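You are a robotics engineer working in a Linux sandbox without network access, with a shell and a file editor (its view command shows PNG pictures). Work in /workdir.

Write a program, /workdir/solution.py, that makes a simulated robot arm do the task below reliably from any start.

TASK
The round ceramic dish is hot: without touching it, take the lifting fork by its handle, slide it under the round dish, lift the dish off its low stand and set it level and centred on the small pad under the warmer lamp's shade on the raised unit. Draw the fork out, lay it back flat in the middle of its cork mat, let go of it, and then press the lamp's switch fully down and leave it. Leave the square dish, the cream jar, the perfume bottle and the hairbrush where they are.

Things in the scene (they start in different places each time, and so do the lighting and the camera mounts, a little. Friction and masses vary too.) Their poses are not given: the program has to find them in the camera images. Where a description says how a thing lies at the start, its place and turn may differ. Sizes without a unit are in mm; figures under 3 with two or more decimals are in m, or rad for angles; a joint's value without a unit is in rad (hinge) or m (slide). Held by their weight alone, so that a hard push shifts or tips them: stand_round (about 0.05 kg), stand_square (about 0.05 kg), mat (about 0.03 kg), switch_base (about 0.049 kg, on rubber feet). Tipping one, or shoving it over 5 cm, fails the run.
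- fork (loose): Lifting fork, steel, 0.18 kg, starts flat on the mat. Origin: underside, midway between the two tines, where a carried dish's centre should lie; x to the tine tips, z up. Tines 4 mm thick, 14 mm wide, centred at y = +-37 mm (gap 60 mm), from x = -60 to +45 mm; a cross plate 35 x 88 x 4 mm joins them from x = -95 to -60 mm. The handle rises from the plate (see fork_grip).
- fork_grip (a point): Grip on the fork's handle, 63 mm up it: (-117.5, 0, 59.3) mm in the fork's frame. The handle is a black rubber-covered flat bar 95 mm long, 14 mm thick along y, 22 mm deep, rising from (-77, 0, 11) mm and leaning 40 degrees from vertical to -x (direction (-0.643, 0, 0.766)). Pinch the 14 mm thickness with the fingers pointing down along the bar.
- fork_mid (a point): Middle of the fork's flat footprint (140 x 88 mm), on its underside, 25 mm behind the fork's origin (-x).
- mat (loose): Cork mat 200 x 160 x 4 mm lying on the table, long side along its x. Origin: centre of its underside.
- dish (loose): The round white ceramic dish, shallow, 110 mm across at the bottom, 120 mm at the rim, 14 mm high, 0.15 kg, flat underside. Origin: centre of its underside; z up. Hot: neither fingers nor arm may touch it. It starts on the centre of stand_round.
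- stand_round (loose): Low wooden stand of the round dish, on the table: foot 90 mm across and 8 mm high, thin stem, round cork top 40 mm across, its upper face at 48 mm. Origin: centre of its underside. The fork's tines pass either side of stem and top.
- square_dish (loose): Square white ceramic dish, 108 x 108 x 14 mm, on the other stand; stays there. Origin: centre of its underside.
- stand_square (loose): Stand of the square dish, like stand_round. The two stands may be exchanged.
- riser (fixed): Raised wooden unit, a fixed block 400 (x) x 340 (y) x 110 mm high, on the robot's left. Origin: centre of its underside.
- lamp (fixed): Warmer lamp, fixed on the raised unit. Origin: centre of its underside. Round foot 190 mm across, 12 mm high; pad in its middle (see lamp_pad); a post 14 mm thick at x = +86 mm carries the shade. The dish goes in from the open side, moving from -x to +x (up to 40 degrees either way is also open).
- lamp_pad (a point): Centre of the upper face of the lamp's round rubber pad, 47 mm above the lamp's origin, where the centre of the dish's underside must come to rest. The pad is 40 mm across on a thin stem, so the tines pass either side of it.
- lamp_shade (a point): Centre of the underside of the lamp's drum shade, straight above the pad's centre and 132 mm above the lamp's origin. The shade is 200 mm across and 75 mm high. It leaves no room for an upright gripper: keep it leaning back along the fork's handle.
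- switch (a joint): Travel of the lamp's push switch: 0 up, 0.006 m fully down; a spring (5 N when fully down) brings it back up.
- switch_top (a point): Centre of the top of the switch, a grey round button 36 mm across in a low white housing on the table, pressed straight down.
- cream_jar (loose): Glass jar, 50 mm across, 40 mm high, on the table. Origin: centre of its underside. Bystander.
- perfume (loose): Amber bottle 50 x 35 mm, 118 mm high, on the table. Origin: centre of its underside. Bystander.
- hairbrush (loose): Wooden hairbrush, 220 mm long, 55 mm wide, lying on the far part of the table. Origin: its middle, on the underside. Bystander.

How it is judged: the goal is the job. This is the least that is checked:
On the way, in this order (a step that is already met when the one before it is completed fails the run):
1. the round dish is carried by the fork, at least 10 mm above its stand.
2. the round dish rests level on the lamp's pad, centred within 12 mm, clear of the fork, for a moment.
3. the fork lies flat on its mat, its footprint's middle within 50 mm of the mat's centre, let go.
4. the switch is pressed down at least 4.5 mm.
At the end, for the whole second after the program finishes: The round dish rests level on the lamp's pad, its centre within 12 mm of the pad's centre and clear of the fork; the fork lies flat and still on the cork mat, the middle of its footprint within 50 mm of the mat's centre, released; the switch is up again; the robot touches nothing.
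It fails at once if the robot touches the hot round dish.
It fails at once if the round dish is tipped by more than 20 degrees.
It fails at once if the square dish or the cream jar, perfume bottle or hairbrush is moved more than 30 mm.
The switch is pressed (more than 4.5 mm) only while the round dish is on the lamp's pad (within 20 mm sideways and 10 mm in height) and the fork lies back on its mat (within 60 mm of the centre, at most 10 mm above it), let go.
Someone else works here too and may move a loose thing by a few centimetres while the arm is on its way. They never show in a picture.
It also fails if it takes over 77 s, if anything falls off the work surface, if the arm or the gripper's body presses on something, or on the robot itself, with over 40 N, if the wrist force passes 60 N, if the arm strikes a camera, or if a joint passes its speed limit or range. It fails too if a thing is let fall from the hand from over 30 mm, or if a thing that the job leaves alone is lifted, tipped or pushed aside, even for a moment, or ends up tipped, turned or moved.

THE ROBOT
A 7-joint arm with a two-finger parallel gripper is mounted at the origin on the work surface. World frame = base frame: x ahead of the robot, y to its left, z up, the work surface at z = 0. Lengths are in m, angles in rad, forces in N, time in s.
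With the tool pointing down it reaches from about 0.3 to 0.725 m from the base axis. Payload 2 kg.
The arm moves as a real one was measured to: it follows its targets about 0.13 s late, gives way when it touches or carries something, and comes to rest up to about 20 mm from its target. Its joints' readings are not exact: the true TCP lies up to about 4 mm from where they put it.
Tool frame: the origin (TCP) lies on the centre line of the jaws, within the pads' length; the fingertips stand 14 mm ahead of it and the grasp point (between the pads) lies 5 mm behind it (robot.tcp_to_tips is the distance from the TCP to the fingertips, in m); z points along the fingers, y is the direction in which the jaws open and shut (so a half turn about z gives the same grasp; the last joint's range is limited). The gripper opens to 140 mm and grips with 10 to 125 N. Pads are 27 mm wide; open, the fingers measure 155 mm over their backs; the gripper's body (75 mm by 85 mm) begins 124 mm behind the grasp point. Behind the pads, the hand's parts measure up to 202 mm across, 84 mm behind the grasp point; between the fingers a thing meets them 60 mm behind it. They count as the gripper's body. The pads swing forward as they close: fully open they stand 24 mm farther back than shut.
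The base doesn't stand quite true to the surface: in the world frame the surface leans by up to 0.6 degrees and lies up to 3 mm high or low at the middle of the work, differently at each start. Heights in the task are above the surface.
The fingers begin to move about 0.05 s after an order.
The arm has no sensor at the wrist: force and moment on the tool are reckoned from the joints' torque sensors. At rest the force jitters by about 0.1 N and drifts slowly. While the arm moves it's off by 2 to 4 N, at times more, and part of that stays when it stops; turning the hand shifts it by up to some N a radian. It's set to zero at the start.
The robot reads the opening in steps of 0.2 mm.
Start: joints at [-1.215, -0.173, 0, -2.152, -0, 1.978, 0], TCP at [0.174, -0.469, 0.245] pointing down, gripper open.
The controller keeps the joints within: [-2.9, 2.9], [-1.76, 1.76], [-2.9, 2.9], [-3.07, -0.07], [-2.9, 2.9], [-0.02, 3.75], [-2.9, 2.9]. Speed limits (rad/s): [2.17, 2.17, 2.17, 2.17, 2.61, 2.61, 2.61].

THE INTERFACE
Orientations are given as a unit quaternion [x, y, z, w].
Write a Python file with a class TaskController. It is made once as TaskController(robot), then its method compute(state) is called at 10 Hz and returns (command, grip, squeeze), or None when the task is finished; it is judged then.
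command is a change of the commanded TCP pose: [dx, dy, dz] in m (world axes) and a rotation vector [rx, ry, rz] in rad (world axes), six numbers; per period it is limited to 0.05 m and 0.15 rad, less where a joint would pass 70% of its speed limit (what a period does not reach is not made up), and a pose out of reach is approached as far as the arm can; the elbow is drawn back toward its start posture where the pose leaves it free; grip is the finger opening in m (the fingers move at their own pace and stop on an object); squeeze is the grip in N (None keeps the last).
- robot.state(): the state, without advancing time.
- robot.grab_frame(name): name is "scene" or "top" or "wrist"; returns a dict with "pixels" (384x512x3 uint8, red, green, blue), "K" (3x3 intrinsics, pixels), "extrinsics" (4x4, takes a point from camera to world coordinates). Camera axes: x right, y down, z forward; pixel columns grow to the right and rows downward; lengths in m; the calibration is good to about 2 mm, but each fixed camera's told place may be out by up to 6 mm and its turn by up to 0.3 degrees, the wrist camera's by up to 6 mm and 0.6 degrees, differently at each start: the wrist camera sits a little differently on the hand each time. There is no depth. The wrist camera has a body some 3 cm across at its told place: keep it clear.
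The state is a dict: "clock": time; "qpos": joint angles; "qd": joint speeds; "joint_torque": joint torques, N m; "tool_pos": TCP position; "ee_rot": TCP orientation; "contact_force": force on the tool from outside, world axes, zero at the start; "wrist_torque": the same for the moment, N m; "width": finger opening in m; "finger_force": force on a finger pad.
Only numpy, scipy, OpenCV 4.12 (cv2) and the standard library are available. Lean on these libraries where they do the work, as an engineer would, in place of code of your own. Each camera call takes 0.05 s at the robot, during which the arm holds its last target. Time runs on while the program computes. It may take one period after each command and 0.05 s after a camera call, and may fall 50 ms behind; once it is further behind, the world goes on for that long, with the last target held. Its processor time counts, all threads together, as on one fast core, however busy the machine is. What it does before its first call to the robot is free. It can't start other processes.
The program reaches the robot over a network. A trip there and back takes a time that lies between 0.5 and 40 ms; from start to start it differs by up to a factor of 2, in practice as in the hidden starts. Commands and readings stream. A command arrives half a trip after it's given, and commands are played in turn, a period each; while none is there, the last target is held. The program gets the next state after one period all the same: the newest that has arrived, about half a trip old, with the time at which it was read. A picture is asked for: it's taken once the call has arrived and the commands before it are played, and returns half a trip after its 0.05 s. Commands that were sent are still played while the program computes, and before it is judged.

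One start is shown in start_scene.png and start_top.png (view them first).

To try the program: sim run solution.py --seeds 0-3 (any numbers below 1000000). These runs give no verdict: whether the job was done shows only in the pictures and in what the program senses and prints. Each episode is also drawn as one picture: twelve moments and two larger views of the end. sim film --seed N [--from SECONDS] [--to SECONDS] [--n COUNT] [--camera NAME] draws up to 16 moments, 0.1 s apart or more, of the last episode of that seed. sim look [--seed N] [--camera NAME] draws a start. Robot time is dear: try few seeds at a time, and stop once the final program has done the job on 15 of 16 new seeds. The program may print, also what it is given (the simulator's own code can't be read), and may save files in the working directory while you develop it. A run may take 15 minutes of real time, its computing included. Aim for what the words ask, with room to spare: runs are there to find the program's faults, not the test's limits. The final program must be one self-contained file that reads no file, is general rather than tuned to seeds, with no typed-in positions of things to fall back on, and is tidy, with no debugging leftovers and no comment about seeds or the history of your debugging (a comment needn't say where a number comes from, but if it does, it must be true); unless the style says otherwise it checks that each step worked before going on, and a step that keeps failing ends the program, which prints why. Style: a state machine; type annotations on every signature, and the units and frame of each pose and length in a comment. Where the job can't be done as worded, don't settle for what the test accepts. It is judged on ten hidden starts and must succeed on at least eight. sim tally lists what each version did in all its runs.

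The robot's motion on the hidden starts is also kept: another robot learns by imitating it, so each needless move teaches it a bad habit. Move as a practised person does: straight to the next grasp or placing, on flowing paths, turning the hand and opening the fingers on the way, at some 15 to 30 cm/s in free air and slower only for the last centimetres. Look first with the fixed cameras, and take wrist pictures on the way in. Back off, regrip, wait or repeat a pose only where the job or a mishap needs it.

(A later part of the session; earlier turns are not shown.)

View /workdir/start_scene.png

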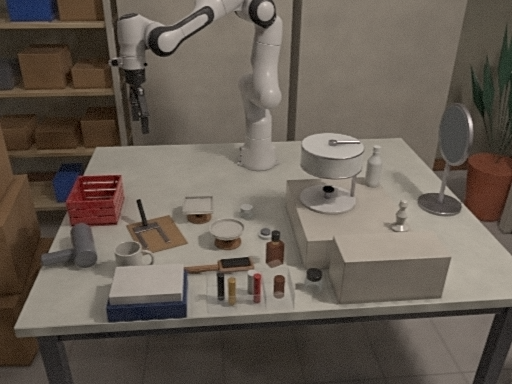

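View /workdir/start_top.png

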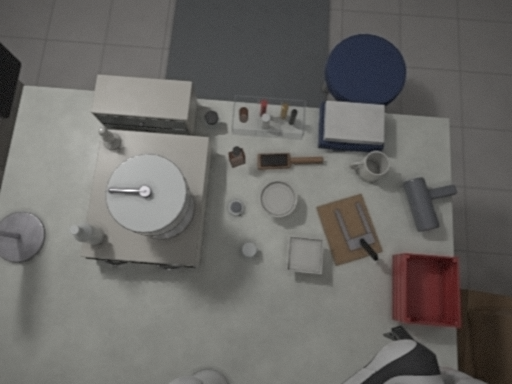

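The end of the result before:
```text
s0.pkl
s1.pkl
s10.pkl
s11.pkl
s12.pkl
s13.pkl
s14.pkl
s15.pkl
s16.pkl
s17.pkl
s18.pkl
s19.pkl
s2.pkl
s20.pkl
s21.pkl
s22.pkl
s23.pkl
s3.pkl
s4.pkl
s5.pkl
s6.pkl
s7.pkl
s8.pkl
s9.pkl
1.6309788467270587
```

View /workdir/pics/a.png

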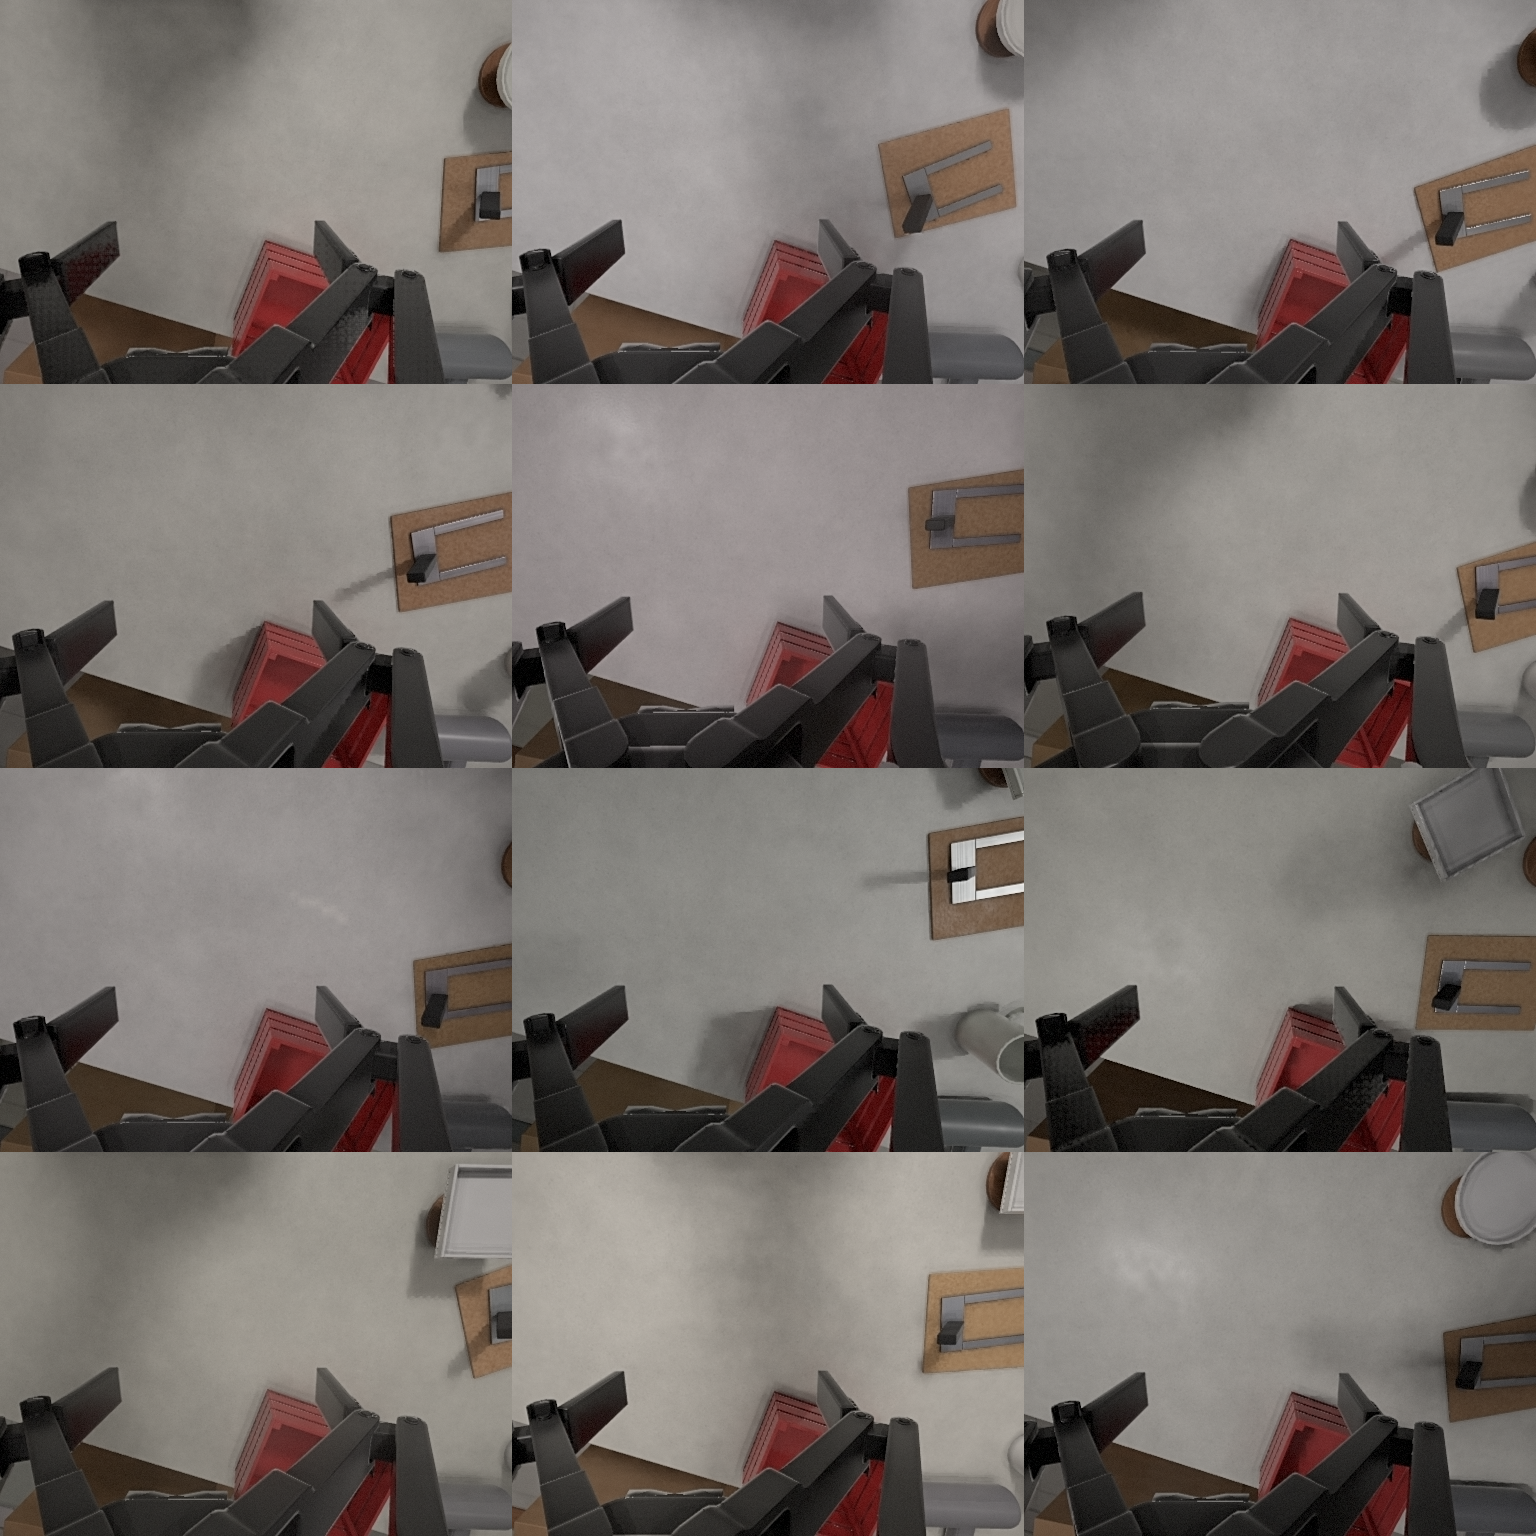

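```bash
cd /workdir; cat > dev/det.py <<'E'
import pickle,numpy as np,cv2,time,sys
cv2.setNumThreads(1)
def rectify(fr,img,z,lo,n,res):
    P=fr['K']@np.linalg.inv(fr['extrinsics'])[:3]
    A=np.array([[res,0,lo[0]],[0,res,lo[1]],[0,0,z],[0,0,1]])
    return cv2.warpPerspective(img,P@A,n,flags=cv2.WARP_INVERSE_MAP|cv2.INTER_LINEAR,borderMode=cv2.BORDER_REPLICATE)
def field(r,knee):
    r=cv2.GaussianBlur(r,(0,0),0.7)
    gx=cv2.Sobel(r,cv2.CV_32F,1,0,scale=1/8);gy=cv2.Sobel(r,cv2.CV_32F,0,1,scale=1/8)
    m=gx*gx+gy*gy+knee**2
    return np.dstack([(gx*gx-gy*gy)/m,2*gx*gy/m])
def circ(r,n=120):
    a=np.linspace(0,2*np.pi,n,endpoint=False);return np.c_[r*np.cos(a),r*np.sin(a)]
def box(a,b): return np.array([[a,b],[-a,b],[-a,-b],[a,-b]])/2
def samp(poly,step=.001):
    P=[];A=[]
    for a,b in zip(poly,np.roll(poly,-1,0)):
        n=max(1,int(np.linalg.norm(b-a)/step));t=(np.arange(n)+.5)/n
        P.append(a+t[:,None]*(b-a));A+=[np.arctan2(*(b-a)[::-1])+np.pi/2]*n
    return np.vstack(P),np.array(A)
def search(frs,poly,z,yaws,ch='grey',res=.003,lo=(.2,-.7),hi=(.9,.7)):
    n=tuple(((np.array(hi)-lo)/res).astype(int))
    F=[field(rectify(f,f[ch],z,lo,n,res),.012 if ch=='grey' else .004) for f in frs]
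    P,A=samp(poly);h=int(np.linalg.norm(P,axis=1).max()/res)+2
    best=None
    for y in yaws:
        c,s=np.cos(y),np.sin(y);q=np.rint(P@np.array([[c,s],[-s,c]])/res).astype(int)+h
        T=np.zeros((2*h+1,2*h+1,2),np.float32);np.add.at(T,(q[:,1],q[:,0]),np.c_[np.cos(2*(A+y)),np.sin(2*(A+y))]/len(A))
        S=0
        for i,f in enumerate(F):
            m=sum(cv2.filter2D(f[...,k],-1,T[...,k],borderType=cv2.BORDER_CONSTANT) for k in (0,1))
            S=S+(cv2.dilate(m,np.ones((7,7))) if i else m)/len(F)
        if best is None: best=S;Y=np.full(S.shape,y)
        else: Y[S>best]=y;best=np.maximum(best,S)
    out=[]
    for k in range(3):
        _,v,_,l=cv2.minMaxLoc(best);out.append((lo[0]+l[0]*res,lo[1]+l[1]*res,Y[l[1],l[0]],v));cv2.circle(best,l,int(.04/res),0,-1)
    return np.array(out)
FORK=np.array([[45,44],[-95,44],[-95,-44],[45,-44],[45,-30],[-60,-30],[-60,30],[45,30]])/1000
def prep(f):
    p=f['pixels'].astype(np.float32);s=p.sum(2)+30
    f['grey']=np.log(s);f['brown']=np.clip(np.minimum(p[...,0]-p[...,1],p[...,1]-p[...,2])/s,0,.1);return f
if __name__=='__main__':
  np.set_printoptions(precision=3,suppress=True,linewidth=200)
  o=[]
  for s in range(24):
    d=pickle.load(open(f'data/s{s}.pkl','rb'));t=prep(d['top'][0]);c=prep(d['scene'][0])
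    t0=time.time()
    r={}
    r['mat']=search([t],box(.2,.16),.004,np.radians(np.arange(-90,90,5)),'brown',.005)
    m=r['mat'][0]
    r['fork']=search([t],FORK,.007,np.radians(np.arange(-180,180,5)),'brown',lo=m[:2]-.18,hi=m[:2]+.18)
    r['dish']=search([t,c],circ(.059),.062,[0])
    r['sq']=search([t,c],box(.106,.106),.062,np.radians(np.arange(0,90,6)))
    r['jar']=search([t,c],circ(.025),.04,[0])
    r['sw']=search([t,c],circ(.018),.025,[0])
    r['lamp']=search([t,c],circ(.1),.317,[0])
    print(s,round(time.time()-t0,2),' | '.join('%s %.2f %.2f %.2f (%.2f %.2f)'%(k,*v[0],v[1,3]) for k,v in r.items()))
    im=cv2.resize(t['pixels'],None,fx=2,fy=2,interpolation=cv2.INTER_CUBIC)
    P=t['K']@np.linalg.inv(t['extrinsics'])[:3]
    for k,poly,z,col in (('mat',box(.2,.16),.004,(255,0,0)),('fork',FORK,.007,(0,255,0)),('dish',circ(.06),.062,(255,0,0)),('sq',box(.108,.108),.062,(0,0,255)),('jar',circ(.025),.04,(255,255,0)),('sw',circ(.018),.025,(255,0,255)),('lamp',circ(.1),.317,(0,255,255))):
        x,y,a,_=r[k][0];q=poly@np.array([[np.cos(a),np.sin(a)],[-np.sin(a),np.cos(a)]])+[x,y]
        u=np.c_[q,np.full(len(q),z),np.ones(len(q))]@P.T;u=u[:,:2]/u[:,2:]*2+.5
        cv2.polylines(im,[np.rint(u).astype(np.int32)],True,col,1)
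    o.append(cv2.resize(im[240:620,160:860],None,fx=.7,fy=.7,interpolation=cv2.INTER_AREA))
  cv2.imwrite('pics/a.png',np.vstack([np.hstack(o[i:i+4]) for i in range(0,24,4)])[...,::-1])
E
python3 dev/det.py
```

View /workdir/pics/a.png

```text
0 0.66 mat 0.60 -0.35 0.44 (0.84 0.50) | fork 0.64 -0.32 0.52 (0.68 0.54) | dish 0.51 -0.19 0.00 (0.63 0.56) | sq 0.64 -0.02 1.36 (0.71 0.55) | jar 0.86 0.07 0.00 (0.71 0.71) | sw 0.51 0.05 0.00 (0.60 0.60) | lamp 0.46 0.30 0.00 (0.63 0.53)
1 0.65 mat 0.48 -0.35 0.61 (0.85 0.38) | fork 0.50 -0.34 0.79 (0.72 0.47) | dish 0.46 -0.13 0.00 (0.74 0.54) | sq 0.67 -0.18 1.15 (0.60 0.56) | jar 0.86 0.08 0.00 (0.82 0.52) | sw 0.47 0.06 0.00 (0.70 0.57) | lamp 0.55 0.30 0.00 (0.79 0.34)
2 0.66 mat 0.55 -0.39 0.70 (0.84 0.38) | fork 0.56 -0.37 0.61 (0.67 0.44) | dish 0.52 -0.15 0.00 (0.70 0.45) | sq 0.67 -0.12 0.31 (0.73 0.58) | jar 0.56 -0.03 0.00 (0.69 0.58) | sw 0.45 0.04 0.00 (0.73 0.61) | lamp 0.49 0.26 0.00 (0.88 0.29)
3 0.66 mat 0.51 -0.34 0.52 (0.84 0.40) | fork 0.53 -0.32 0.61 (0.71 0.47) | dish 0.65 -0.18 0.00 (0.72 0.42) | sq 0.48 -0.01 1.05 (0.62 0.58) | jar 0.57 -0.08 0.00 (0.62 0.54) | sw 0.58 -0.08 0.00 (0.74 0.58) | lamp 0.49 0.30 0.00 (0.85 0.35)
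4 0.67 mat 0.49 -0.30 0.52 (0.81 0.40) | fork 0.51 -0.28 0.44 (0.75 0.50) | dish 0.55 -0.12 0.00 (0.62 0.49) | sq 0.67 -0.24 0.10 (0.67 0.61) | jar 0.87 0.07 0.00 (0.68 0.68) | sw 0.50 0.04 0.00 (0.83 0.64) | lamp 0.49 0.28 0.00 (0.75 0.40)
5 0.67 mat 0.60 -0.37 0.70 (0.83 0.38) | fork 0.61 -0.35 0.52 (0.67 0.45) | dish 0.56 -0.17 0.00 (0.72 0.49) | sq 0.68 -0.05 1.05 (0.72 0.57) | jar 0.86 0.07 0.00 (0.71 0.53) | sw 0.49 -0.03 0.00 (0.73 0.61) | lamp 0.47 0.20 0.00 (0.88 0.29)
6 0.66 mat 0.57 -0.42 0.52 (0.80 0.37) | fork 0.58 -0.40 0.52 (0.68 0.47) | dish 0.54 -0.19 0.00 (0.67 0.44) | sq 0.31 -0.62 0.00 (0.58 0.54) | jar 0.82 0.06 0.00 (0.81 0.63) | sw 0.52 0.04 0.00 (0.73 0.63) | lamp 0.52 0.30 0.00 (0.87 0.32)
7 0.68 mat 0.50 -0.25 0.52 (0.82 0.38) | fork 0.51 -0.22 0.52 (0.69 0.45) | dish 0.67 -0.09 0.00 (0.73 0.47) | sq 0.43 -0.10 0.84 (0.71 0.58) | jar 0.83 0.07 0.00 (0.62 0.58) | sw 0.51 -0.03 0.00 (0.88 0.60) | lamp 0.51 0.21 0.00 (0.87 0.32)
8 0.68 mat 0.54 -0.41 0.35 (0.85 0.38) | fork 0.56 -0.41 0.35 (0.72 0.48) | dish 0.55 -0.20 0.00 (0.60 0.46) | sq 0.31 -0.61 0.00 (0.54 0.52) | jar 0.83 0.07 0.00 (0.89 0.63) | sw 0.58 -0.02 0.00 (0.74 0.66) | lamp 0.51 0.29 0.00 (0.61 0.46)
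9 0.68 mat 0.60 -0.29 0.70 (0.85 0.44) | fork 0.63 -0.27 0.61 (0.69 0.46) | dish 0.56 -0.08 0.00 (0.78 0.52) | sq 0.43 -0.22 0.31 (0.74 0.50) | jar 0.87 0.06 0.00 (0.71 0.60) | sw 0.46 0.10 0.00 (0.81 0.68) | lamp 0.56 0.33 0.00 (0.84 0.29)
10 0.65 mat 0.54 -0.32 0.44 (0.82 0.37) | fork 0.55 -0.32 0.44 (0.74 0.49) | dish 0.66 -0.13 0.00 (0.72 0.48) | sq 0.48 -0.14 0.31 (0.77 0.49) | jar 0.84 0.07 0.00 (0.77 0.57) | sw 0.73 0.03 0.00 (0.73 0.73) | lamp 0.53 0.31 0.00 (0.88 0.37)
11 0.7 mat 0.57 -0.39 0.52 (0.84 0.39) | fork 0.58 -0.37 0.44 (0.72 0.47) | dish 0.40 -0.19 0.00 (0.77 0.43) | sq 0.57 -0.03 0.00 (0.64 0.51) | jar 0.85 0.08 0.00 (0.87 0.61) | sw 0.45 -0.01 0.00 (0.73 0.59) | lamp 0.42 0.22 0.00 (0.85 0.35)
12 0.67 mat 0.64 -0.32 0.70 (0.84 0.39) | fork 0.65 -0.29 0.61 (0.73 0.48) | dish 0.55 -0.17 0.00 (0.73 0.41) | sq 0.40 -0.21 1.47 (0.60 0.45) | jar 0.74 -0.46 0.00 (0.61 0.58) | sw 0.52 -0.00 0.00 (0.76 0.69) | lamp 0.53 0.19 0.00 (0.64 0.40)
13 0.67 mat 0.58 -0.30 0.70 (0.75 0.36) | fork 0.58 -0.29 0.61 (0.69 0.48) | dish 0.44 -0.21 0.00 (0.75 0.53) | sq 0.61 -0.06 0.63 (0.69 0.54) | jar 0.55 0.01 0.00 (0.71 0.70) | sw 0.47 -0.00 0.00 (0.75 0.60) | lamp 0.54 0.22 0.00 (0.86 0.34)
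14 0.64 mat 0.60 -0.35 0.26 (0.81 0.43) | fork 0.62 -0.33 0.09 (0.73 0.48) | dish 0.56 0.00 0.00 (0.65 0.49) | sq 0.56 -0.20 0.63 (0.73 0.63) | jar 0.88 0.07 0.00 (0.61 0.58) | sw 0.57 0.11 0.00 (0.73 0.58) | lamp 0.57 0.34 0.00 (0.88 0.31)
15 0.66 mat 0.61 -0.37 0.61 (0.77 0.32) | fork 0.62 -0.35 0.70 (0.66 0.45) | dish 0.57 -0.17 0.00 (0.73 0.43) | sq 0.40 -0.20 0.21 (0.63 0.48) | jar 0.86 0.06 0.00 (0.85 0.55) | sw 0.47 -0.00 0.00 (0.73 0.59) | lamp 0.50 0.23 0.00 (0.85 0.31)
16 0.66 mat 0.55 -0.39 0.44 (0.84 0.40) | fork 0.58 -0.39 0.44 (0.74 0.50) | dish 0.55 -0.22 0.00 (0.68 0.45) | sq 0.53 -0.04 1.26 (0.65 0.54) | jar 0.41 -0.09 0.00 (0.62 0.57) | sw 0.78 0.04 0.00 (0.68 0.60) | lamp 0.53 0.22 0.00 (0.83 0.28)
17 0.67 mat 0.56 -0.32 0.70 (0.77 0.35) | fork 0.59 -0.31 0.79 (0.57 0.38) | dish 0.59 -0.10 0.00 (0.52 0.46) | sq 0.44 -0.18 1.15 (0.65 0.51) | jar 0.86 0.08 0.00 (0.83 0.52) | sw 0.43 -0.01 0.00 (0.63 0.59) | lamp 0.49 0.19 0.00 (0.83 0.32)
18 0.65 mat 0.54 -0.34 0.35 (0.83 0.35) | fork 0.56 -0.33 0.35 (0.74 0.50) | dish 0.60 -0.09 0.00 (0.60 0.48) | sq 0.71 0.03 1.47 (0.61 0.61) | jar 0.85 0.07 0.00 (0.80 0.59) | sw 0.86 0.07 0.00 (0.66 0.62) | lamp 0.49 0.33 0.00 (0.88 0.32)
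19 0.65 mat 0.56 -0.39 0.52 (0.83 0.40) | fork 0.57 -0.37 0.52 (0.73 0.48) | dish 0.54 -0.22 0.00 (0.76 0.46) | sq 0.40 -0.18 1.05 (0.72 0.55) | jar 0.53 -0.01 0.00 (0.57 0.57) | sw 0.52 -0.00 0.00 (0.86 0.58) | lamp 0.50 0.23 0.00 (0.80 0.36)
20 0.67 mat 0.54 -0.24 0.52 (0.78 0.37) | fork 0.56 -0.24 0.44 (0.69 0.46) | dish 0.50 -0.06 0.00 (0.61 0.43) | sq 0.68 -0.12 0.42 (0.67 0.51) | jar 0.85 0.06 0.00 (0.86 0.65) | sw 0.46 0.09 0.00 (0.74 0.67) | lamp 0.55 0.32 0.00 (0.83 0.38)
21 0.68 mat 0.58 -0.38 0.52 (0.82 0.43) | fork 0.61 -0.36 0.35 (0.66 0.45) | dish 0.60 -0.08 0.00 (0.77 0.46) | sq 0.46 -0.08 0.00 (0.64 0.52) | jar 0.83 0.05 0.00 (0.70 0.50) | sw 0.53 0.01 0.00 (0.84 0.62) | lamp 0.48 0.25 0.00 (0.83 0.30)
22 0.67 mat 0.49 -0.39 0.44 (0.83 0.43) | fork 0.52 -0.38 0.44 (0.73 0.52) | dish 0.47 -0.15 0.00 (0.76 0.45) | sq 0.66 -0.05 1.15 (0.61 0.55) | jar 0.84 0.07 0.00 (0.69 0.53) | sw 0.54 0.03 0.00 (0.88 0.59) | lamp 0.57 0.25 0.00 (0.84 0.31)
23 0.66 mat 0.55 -0.42 0.26 (0.83 0.42) | fork 0.58 -0.42 0.35 (0.75 0.52) | dish 0.60 -0.21 0.00 (0.75 0.45) | sq 0.45 -0.07 0.00 (0.60 0.56) | jar 0.56 -0.05 0.00 (0.74 0.71) | sw 0.51 0.04 0.00 (0.88 0.67) | lamp 0.44 0.28 0.00 (0.86 0.30)
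```

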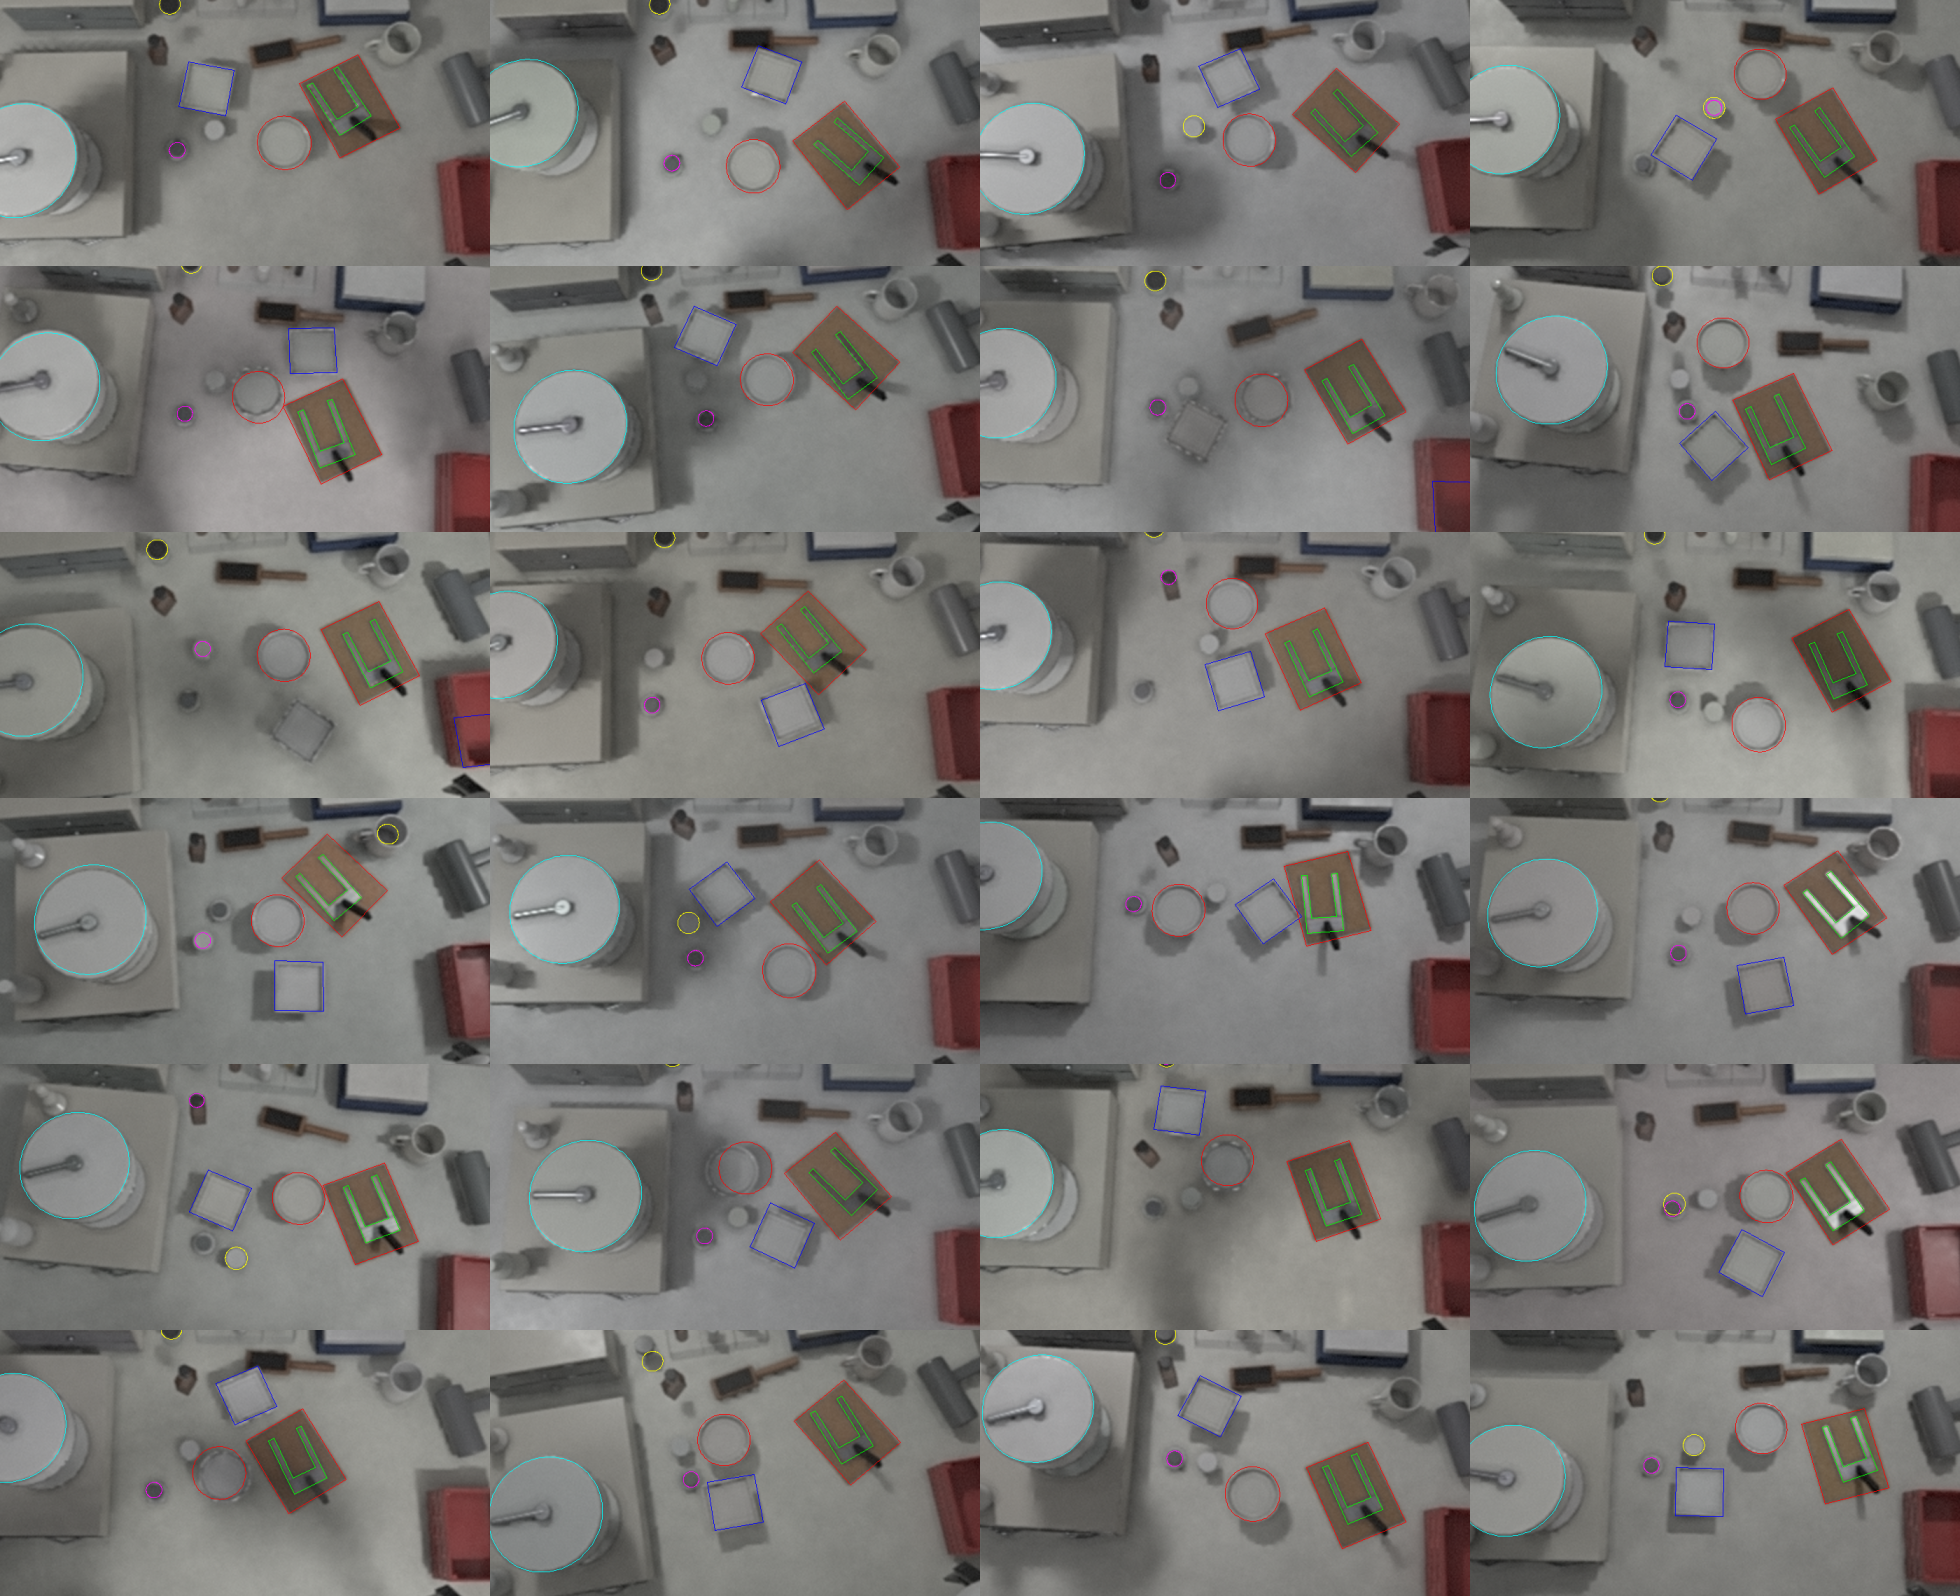

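```bash
cd /workdir; cat > dev/ik.py <<'E'
import numpy as np
from scipy.spatial.transform import Rotation as R
np.set_printoptions(precision=2,suppress=True,linewidth=200)
DH=[(0,.333,0),(0,0,-np.pi/2),(0,.316,np.pi/2),(.0825,0,np.pi/2),(-.0825,.384,-np.pi/2),(0,0,np.pi/2),(.088,0,np.pi/2)]
def chain(q):
    T=np.eye(4);o=[]
    for (a,d,al),t in zip(DH,q):
        c,s,ca,sa=np.cos(t),np.sin(t),np.cos(al),np.sin(al)
        T=T@np.array([[c,-s,0,a],[s*ca,c*ca,-sa,-d*sa],[s*sa,c*sa,ca,d*ca],[0,0,0,1]]);o.append(T)
    return o
q0=np.array([-1.215,-.17245,0,-2.151775,0,1.97829,0])
T0=np.eye(4);T0[:3,:3]=R.from_quat([8.21084038e-01,-5.70807091e-01,-4.26985036e-04,-2.94010094e-04]).as_matrix();T0[:3,3]=[0.17413649,-0.46856362,0.24467581]
X=np.linalg.inv(chain(q0)[-1])@T0
def ik(q,G,n=40):
    Ts=chain(q)[-1]@X;dr=R.from_matrix(G[:3,:3]@Ts[:3,:3].T).as_rotvec()
    for i in range(n+20):
        s=min(1,(i+1)/n);p=Ts[:3,3]*(1-s)+s*G[:3,3];Rm=R.from_rotvec(dr*s).as_matrix()@Ts[:3,:3]
        for _ in range(3):
            c=chain(q);T=c[-1]@X
            J=np.array([np.r_[np.cross(t[:3,2],T[:3,3]-t[:3,3]),t[:3,2]] for t in c]).T
            e=np.r_[p-T[:3,3],R.from_matrix(Rm@T[:3,:3].T).as_rotvec()];Ji=np.linalg.pinv(J)
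            q=q+Ji@e+(np.eye(7)-Ji@J)@(q0-q)*.05
    return q
def tool(x,y,z,yaw):
    F=np.eye(4);F[:3,:3]=R.from_euler('z',yaw,degrees=True).as_matrix();F[:3,3]=x,y,z
    G=np.eye(4);G[:3,:3]=np.array([[-.766,0,-.643],[0,1,0],[.643,0,-.766]]).T;G[:3,3]=-.114,0,.055
    return F@G
if __name__=='__main__':
  print(X.round(4))
  for f in [(.5,-.34,.004,45),(.64,-.32,.004,30),(.62,-.33,.004,5),(.58,-.42,.004,20)]: q=ik(q0,tool(*f));print(f,q)
  for p in [(.56,0),(.66,-.13),(.42,-.2)]:
    for y in (0,15,30,45,60,90,110):
        a=np.radians(y);print(p,y,ik(q,tool(*p,.026,y)),ik(q,tool(p[0]-.12*np.cos(a),p[1]-.12*np.sin(a),.026,y)))
  q=ik(q,tool(.5,-.1,.15,60))
  for p in [(.42,.2),(.57,.34),(.46,.3)]:
    for y in (45,60,75,90,105): print(p,y,ik(q,tool(*p,.16,y)))
E
python3 dev/ik.py
```

```text
[[ 1.    0.   -0.   -0.  ]
 [-0.    1.    0.   -0.  ]
 [ 0.   -0.    1.    0.34]
 [ 0.    0.    0.    1.  ]]
(0.5, -0.34, 0.004, 45) [-1.19  0.51  0.1  -1.85  0.68  2.01  0.85]
(0.64, -0.32, 0.004, 30) [-1.04  0.47  0.19 -1.97  0.9   2.34  1.08]
(0.62, -0.33, 0.004, 5) [-0.97  0.22  0.26 -2.35  1.44  2.7   1.01]
(0.58, -0.42, 0.004, 20) [-1.14  0.46  0.13 -1.97  0.94  2.33  1.06]
(0.56, 0) 0 [-0.72 -0.4   0.99 -2.84  2.5   2.96  1.02] [ 0.02 -0.72  0.47 -3.17  2.66  3.14  0.96]
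(0.56, 0) 15 [-0.63 -0.34  0.61 -2.89  2.02  2.76  0.98] [-0.5  -0.84  0.31 -3.29  1.61  2.62  1.24]
(0.56, 0) 30 [-0.75 -0.22  0.45 -2.8   1.57  2.56  0.93] [-0.92 -0.41  0.22 -2.98  1.28  2.36  0.86]
(0.56, 0) 45 [-0.84 -0.05  0.37 -2.62  1.2   2.41  0.89] [-1.01 -0.09  0.2  -2.65  0.99  2.24  0.78]
(0.56, 0) 60 [-0.87  0.14  0.34 -2.38  0.9   2.26  0.88] [-1.01  0.18  0.21 -2.29  0.75  2.11  0.78]
(0.56, 0) 90 [-0.77  0.53  0.3  -1.77  0.48  1.89  0.84] [-0.84  0.74  0.23 -1.41  0.39  1.68  0.8 ]
(0.56, 0) 110 [-0.62  0.83  0.28 -1.25  0.3   1.57  0.77] [-10.21  11.18  -3.2   56.16 -40.57  23.98   4.01]
(0.66, -0.13) 0 [-0.65  0.04  0.47 -2.49  2.22  3.02  0.77] [-0.76 -0.34  0.53 -2.9   2.07  2.8   0.96]
(0.66, -0.13) 15 [-0.78  0.06  0.42 -2.5   1.6   2.78  1.02] [-0.9  -0.18  0.3  -2.77  1.52  2.58  0.93]
(0.66, -0.13) 30 [-0.87  0.17  0.35 -2.36  1.2   2.56  1.06] [-1.01  0.06  0.21 -2.49  1.11  2.39  0.92]
(0.66, -0.13) 45 [-0.9   0.33  0.29 -2.12  0.89  2.34  1.06] [-1.04  0.32  0.19 -2.12  0.82  2.19  0.93]
(0.66, -0.13) 60 [-0.88  0.53  0.26 -1.8   0.67  2.1   1.04] [-1.01  0.61  0.19 -1.65  0.59  1.94  0.95]
(0.66, -0.13) 90 [-0.64  1.52  0.47 -0.01  0.12  1.15  1.09] [ -88.05   66.65   54.53 -144.28  -22.51   -5.9   -47.52]
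(0.66, -0.13) 110 [-24.   -84.78  -8.81  13.97  24.7   25.76 -16.62] [  20.4  -339.06  -49.94 -303.01   84.91  235.7  -120.08]
(0.42, -0.2) 0 [-0.96 -0.59  0.18 -3.14  1.52  2.57  1.02] [-1.47 -0.91 -0.08 -3.3   0.85  2.23  1.03]
(0.42, -0.2) 15 [-1.11 -0.34  0.08 -2.93  1.2   2.39  0.85] [-1.36 -0.35 -0.14 -2.92  0.84  2.22  0.75]
(0.42, -0.2) 30 [-1.15 -0.12  0.05 -2.68  0.97  2.24  0.77] [-1.32 -0.04 -0.11 -2.58  0.75  2.09  0.66]
(0.42, -0.2) 45 [-1.16  0.08  0.06 -2.43  0.78  2.1   0.71] [-1.3   0.21 -0.04 -2.24  0.64  1.94  0.62]
(0.42, -0.2) 60 [-1.15  0.26  0.09 -2.17  0.62  1.95  0.67] [-1.26  0.44  0.03 -1.88  0.51  1.78  0.61]
(0.42, -0.2) 90 [-1.02  0.6   0.15 -1.62  0.34  1.64  0.57] [-1.08  1.01  0.14 -0.9   0.26  1.32  0.59]
(0.42, -0.2) 110 [-0.88  0.82  0.17 -1.22  0.19  1.41  0.46] [-176.44  -88.26 -132.31  155.17 -336.64  -26.65  195.45]
(0.42, 0.2) 45 [-0.44 -1.36  0.43 -3.14  1.14  1.96  1.7 ]
(0.42, 0.2) 60 [-0.62 -0.92  0.37 -2.92  1.08  1.9   1.26]
(0.42, 0.2) 75 [-0.7  -0.57  0.39 -2.68  0.96  1.85  1.03]
(0.42, 0.2) 90 [-0.74 -0.29  0.45 -2.43  0.81  1.8   0.9 ]
(0.42, 0.2) 105 [-0.72 -0.03  0.5  -2.18  0.63  1.74  0.85]
(0.57, 0.34) 45 [-0.39 -0.53  0.83 -2.65  1.39  2.58  1.72]
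(0.57, 0.34) 60 [-0.5  -0.35  0.73 -2.52  1.23  2.39  1.46]
(0.57, 0.34) 75 [-0.56 -0.11  0.68 -2.31  0.99  2.25  1.32]
(0.57, 0.34) 90 [-0.52  0.15  0.61 -2.03  0.72  2.1   1.26]
(0.57, 0.34) 105 [-0.39  0.42  0.52 -1.68  0.51  1.88  1.22]
(0.46, 0.3) 45 [-0.17 -1.05  0.67 -2.99  1.36  2.33  1.86]
(0.46, 0.3) 60 [-0.4  -0.8   0.56 -2.84  1.27  2.15  1.44]
(0.46, 0.3) 75 [-0.54 -0.51  0.55 -2.63  1.11  2.03  1.18]
(0.46, 0.3) 90 [-0.62 -0.22  0.59 -2.38  0.91  1.95  1.06]
(0.46, 0.3) 105 [-0.6   0.06  0.6  -2.1   0.67  1.87  1.02]
```

```bash
cd /workdir; cat > dev/explore.py <<'E'
import sys;sys.path.insert(0,'/workdir/dev')
import numpy as np,pickle,time
from collections import deque
from scipy.spatial.transform import Rotation as R
E
sed -n '1,/^if __name__/p' dev/det.py | head -n -1 >> dev/explore.py
cat >> dev/explore.py <<'E'
def pose(x,y,z,yaw):
    F=np.eye(4);F[:3,:3]=R.from_euler('z',yaw).as_matrix();F[:3,3]=x,y,z;return F
def tr(x,y,z): return pose(x,y,z,0)
G=np.eye(4);G[:3,:3]=R.from_matrix(np.array([[-.766,0,-.643],[0,1,0],[.643,0,-.766]]).T).as_matrix();G[:3,3]=-.1143,0,.0555
class TaskController:
    def __init__(s,r):
        s.r=r;s.g=s.run();s.log=[];s.pics=[];s.grip=.14;s.sq=100;s.tag='';s.every=0;s.k=0;s.gain=.25
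    def compute(s,st):
        s.st=st;s.T=np.eye(4);s.T[:3,:3]=R.from_quat(st['ee_rot']).as_matrix();s.T[:3,3]=st['tool_pos']
        if not s.log:
            s.ref=s.T.copy();s.h=deque([s.T.copy()]*4,4);s.sm=deque([s.T.copy()]*4,4);s.off=np.zeros(6)
        try: next(s.g)
        except StopIteration:
            pickle.dump((s.log,s.pics),open('/workdir/data/ex_%d.pkl'%time.time_ns(),'wb'));return None
        s.k+=1
        if s.every and s.k%s.every==0: s.pic('wrist')
        s.h.append(s.ref.copy());M=np.eye(4);M[:3,3]=np.mean([h[:3,3] for h in s.h],0);M[:3,:3]=R.from_matrix([h[:3,:3] for h in s.h]).mean().as_matrix()
        d=lambda A,B:np.r_[A[:3,3]-B[:3,3],R.from_matrix(A[:3,:3]@B[:3,:3].T).as_rotvec()]
        step=d(M,s.sm[-1]);e=(d(s.sm[-2],s.T)+d(s.sm[-3],s.T))/2
        c=step+s.gain*e;s.off+=s.gain*e;s.sm.append(M)
        s.log.append(dict(st,T=s.T,ref=M,off=s.off.copy(),cmd=c,tag=s.tag))
        return c,s.grip,s.sq
    def pic(s,n):
        f=s.r.grab_frame(n);s.pics.append(dict(f,name=n,tag=s.tag,k=len(s.log),st=s.r.state()));return f
    def move(s,B,v,tag):
        s.tag=tag;A=s.ref.copy();rv=R.from_matrix(B[:3,:3]@A[:3,:3].T).as_rotvec()
        n=int(np.ceil(max(np.linalg.norm(B[:3,3]-A[:3,3])/v,np.linalg.norm(rv)/.8)*10))
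        for i in range(1,n+1):
            s.ref[:3,3]=A[:3,3]+(B-A)[:3,3]*i/n;s.ref[:3,:3]=R.from_rotvec(rv*i/n).as_matrix()@A[:3,:3];yield
    def wait(s,n,pics=True):
        for i in range(n): yield
        if pics:
            for c in('wrist','top','scene'): s.pic(c)
    def run(s):
        t=prep(dict(s.pic('top')));c=prep(dict(s.pic('scene')));s.pic('wrist')
        m=search([t],box(.2,.16),.004,np.radians(np.arange(-90,90,5)),'brown',.005)[0]
        f=search([t],FORK,.007,np.radians(np.arange(-20,70,2)),'brown',.002,lo=m[:2]-.18,hi=m[:2]+.18)[0]
        d=search([t,c],circ(.059),.062,[0])[0];l=search([t,c],circ(.1),.317,[0])[0];print(m,f,d,l)
        F=pose(f[0],f[1],.004,f[2]);s.grip=.06;s.every=4;s.gain=0
        yield from s.move(F@G@tr(0,0,-.09),.25,'pre');yield from s.wait(12);s.gain=.25;yield from s.wait(10)
        yield from s.move(F@G,.1,'in');yield from s.wait(10);s.gain=0;s.grip=0;s.every=0;yield from s.wait(12);s.gain=.25;s.every=4
        yield from s.move(tr(0,0,.1)@F@G,.15,'lift');yield from s.wait(10)
        D=pose(d[0],d[1],.026,np.radians(50))
        yield from s.move(D@tr(-.13,0,.07)@G,.2,'todish');yield from s.move(D@tr(-.13,0,0)@G,.15,'down');yield from s.wait(10)
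        yield from s.move(D@G,.08,'ins');yield from s.wait(10)
        yield from s.move(D@tr(0,0,.04)@G,.04,'up');yield from s.wait(10)
        L=pose(l[0],l[1],.157+.012,np.radians(85))
        yield from s.move(D@tr(0,0,.14)@G,.15,'up2')
        yield from s.move(L@tr(-.22,0,0)@G,.2,'tolamp');yield from s.wait(10)
        yield from s.move(L@G,.1,'inlamp');yield from s.wait(10)
        yield from s.move(L@tr(0,0,-.03)@G,.03,'set');yield from s.wait(10)
        yield from s.move(L@tr(-.17,0,-.03)@G,.12,'out');yield from s.wait(3)
        yield from s.move(tr(0,0,.13)@F@G,.25,'back');yield from s.move(tr(0,0,.015)@F@G,.15,'dn');yield from s.move(tr(0,0,-.006)@F@G,.02,'dn2');s.gain=0;yield from s.wait(8)
        s.grip=.05;yield from s.wait(6);s.gain=.25;yield from s.move(F@G@tr(0,0,-.09),.15,'off');s.grip=0
        w=search([t,c],circ(.018),.025,[0])[0];S=pose(w[0],w[1],.15,np.radians(-130))@np.diag([1.,-1,-1,1])
        yield from s.move(S,.25,'tosw');yield from s.move(tr(0,0,-.09)@S,.15,'sw');yield from s.wait(8);s.every=0
        for i in range(25):
            yield from s.move(tr(0,0,-.09-.002*(i+1))@S,.03,'press')
            if s.st['contact_force'][2]>14:break
        s.gain=0;yield from s.wait(6);yield from s.move(S,.15,'end')
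E
time sim run dev/explore.py --seeds 1; ls pics data/ex*
```

```text
seed 1: stopped at 49.58 s: the program stopped with an error, or used up its computing time (49.58 s, 0.42 s of it while the program computed)
  peaks (forces smoothed over 0.04 s; joint_speed as a share of its limit): {'wrist_N': 24.02, 'joint_speed': 0.37}
  printed:
    Traceback (most recent call last):
      File "/workdir/dev/explore.py", line 58, in compute
        try: next(s.g)
             ~~~~^^^^^
    StopIteration
    
    During handling of the above exception, another exception occurred:
    
    Traceback (most recent call last):
      File "/workdir/dev/explore.py", line 60, in compute
        pickle.dump((s.log,s.pics),open('/workdir/data/ex_%d.pkl'%time.time_ns(),'wb'));return None
        ~~~~~~~~~~~^^^^^^^^^^^^^^^^^^^^^^^^^^^^^^^^^^^^^^^^^^^^^^^^^^^^^^^^^^^^^^^^^^^^
    OSError: [Errno 27] File too large
    [ 0.48       -0.35        0.61086524  0.85181135] [ 0.504      -0.34        0.73303829  0.6504063 ] [ 0.455      -0.127       0.          0.73473811] [0.545      0.299      0.         0.79194558]
seed 1 drawn, picture: /workdir/pics/film_25_1.png
1 run
data/ex_1799225533190979774.pkl

pics:
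a.png
b.png
c.png
film_25_1.png
look_1.png
look_2.png
look_3.png
look_4.png

real	1m5.592s
user	0m0.026s
sys	0m0.007s
```

View /workdir/pics/film_25_1.png

```bash
cd /workdir; ls -la data/ex*
```

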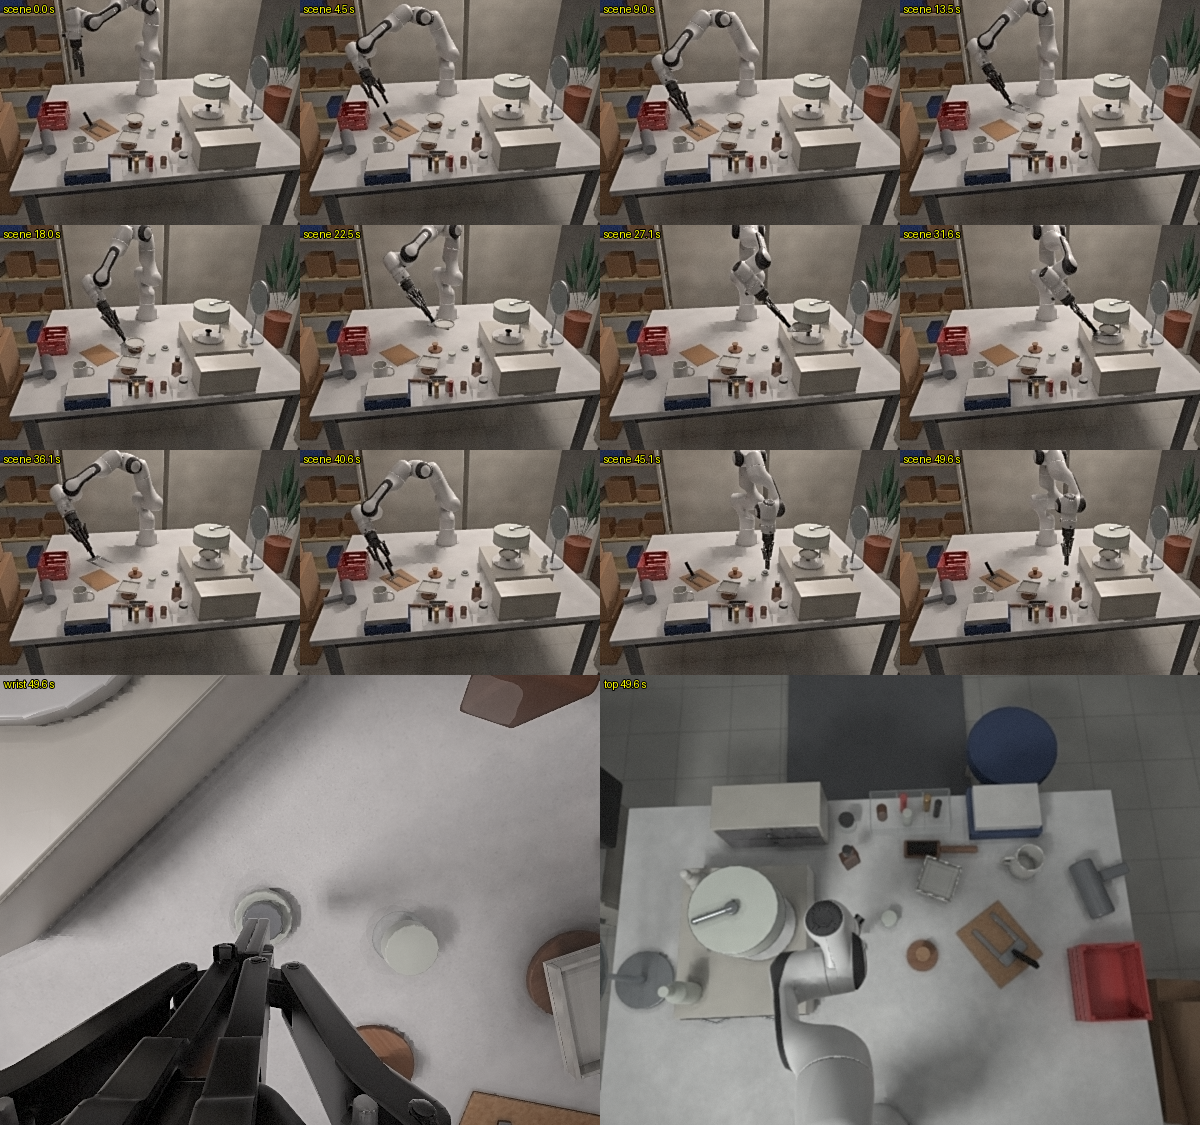

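```text
-rw-r--r-- 1 agent agent 67108864 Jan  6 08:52 data/ex_1799225533190979774.pkl
```

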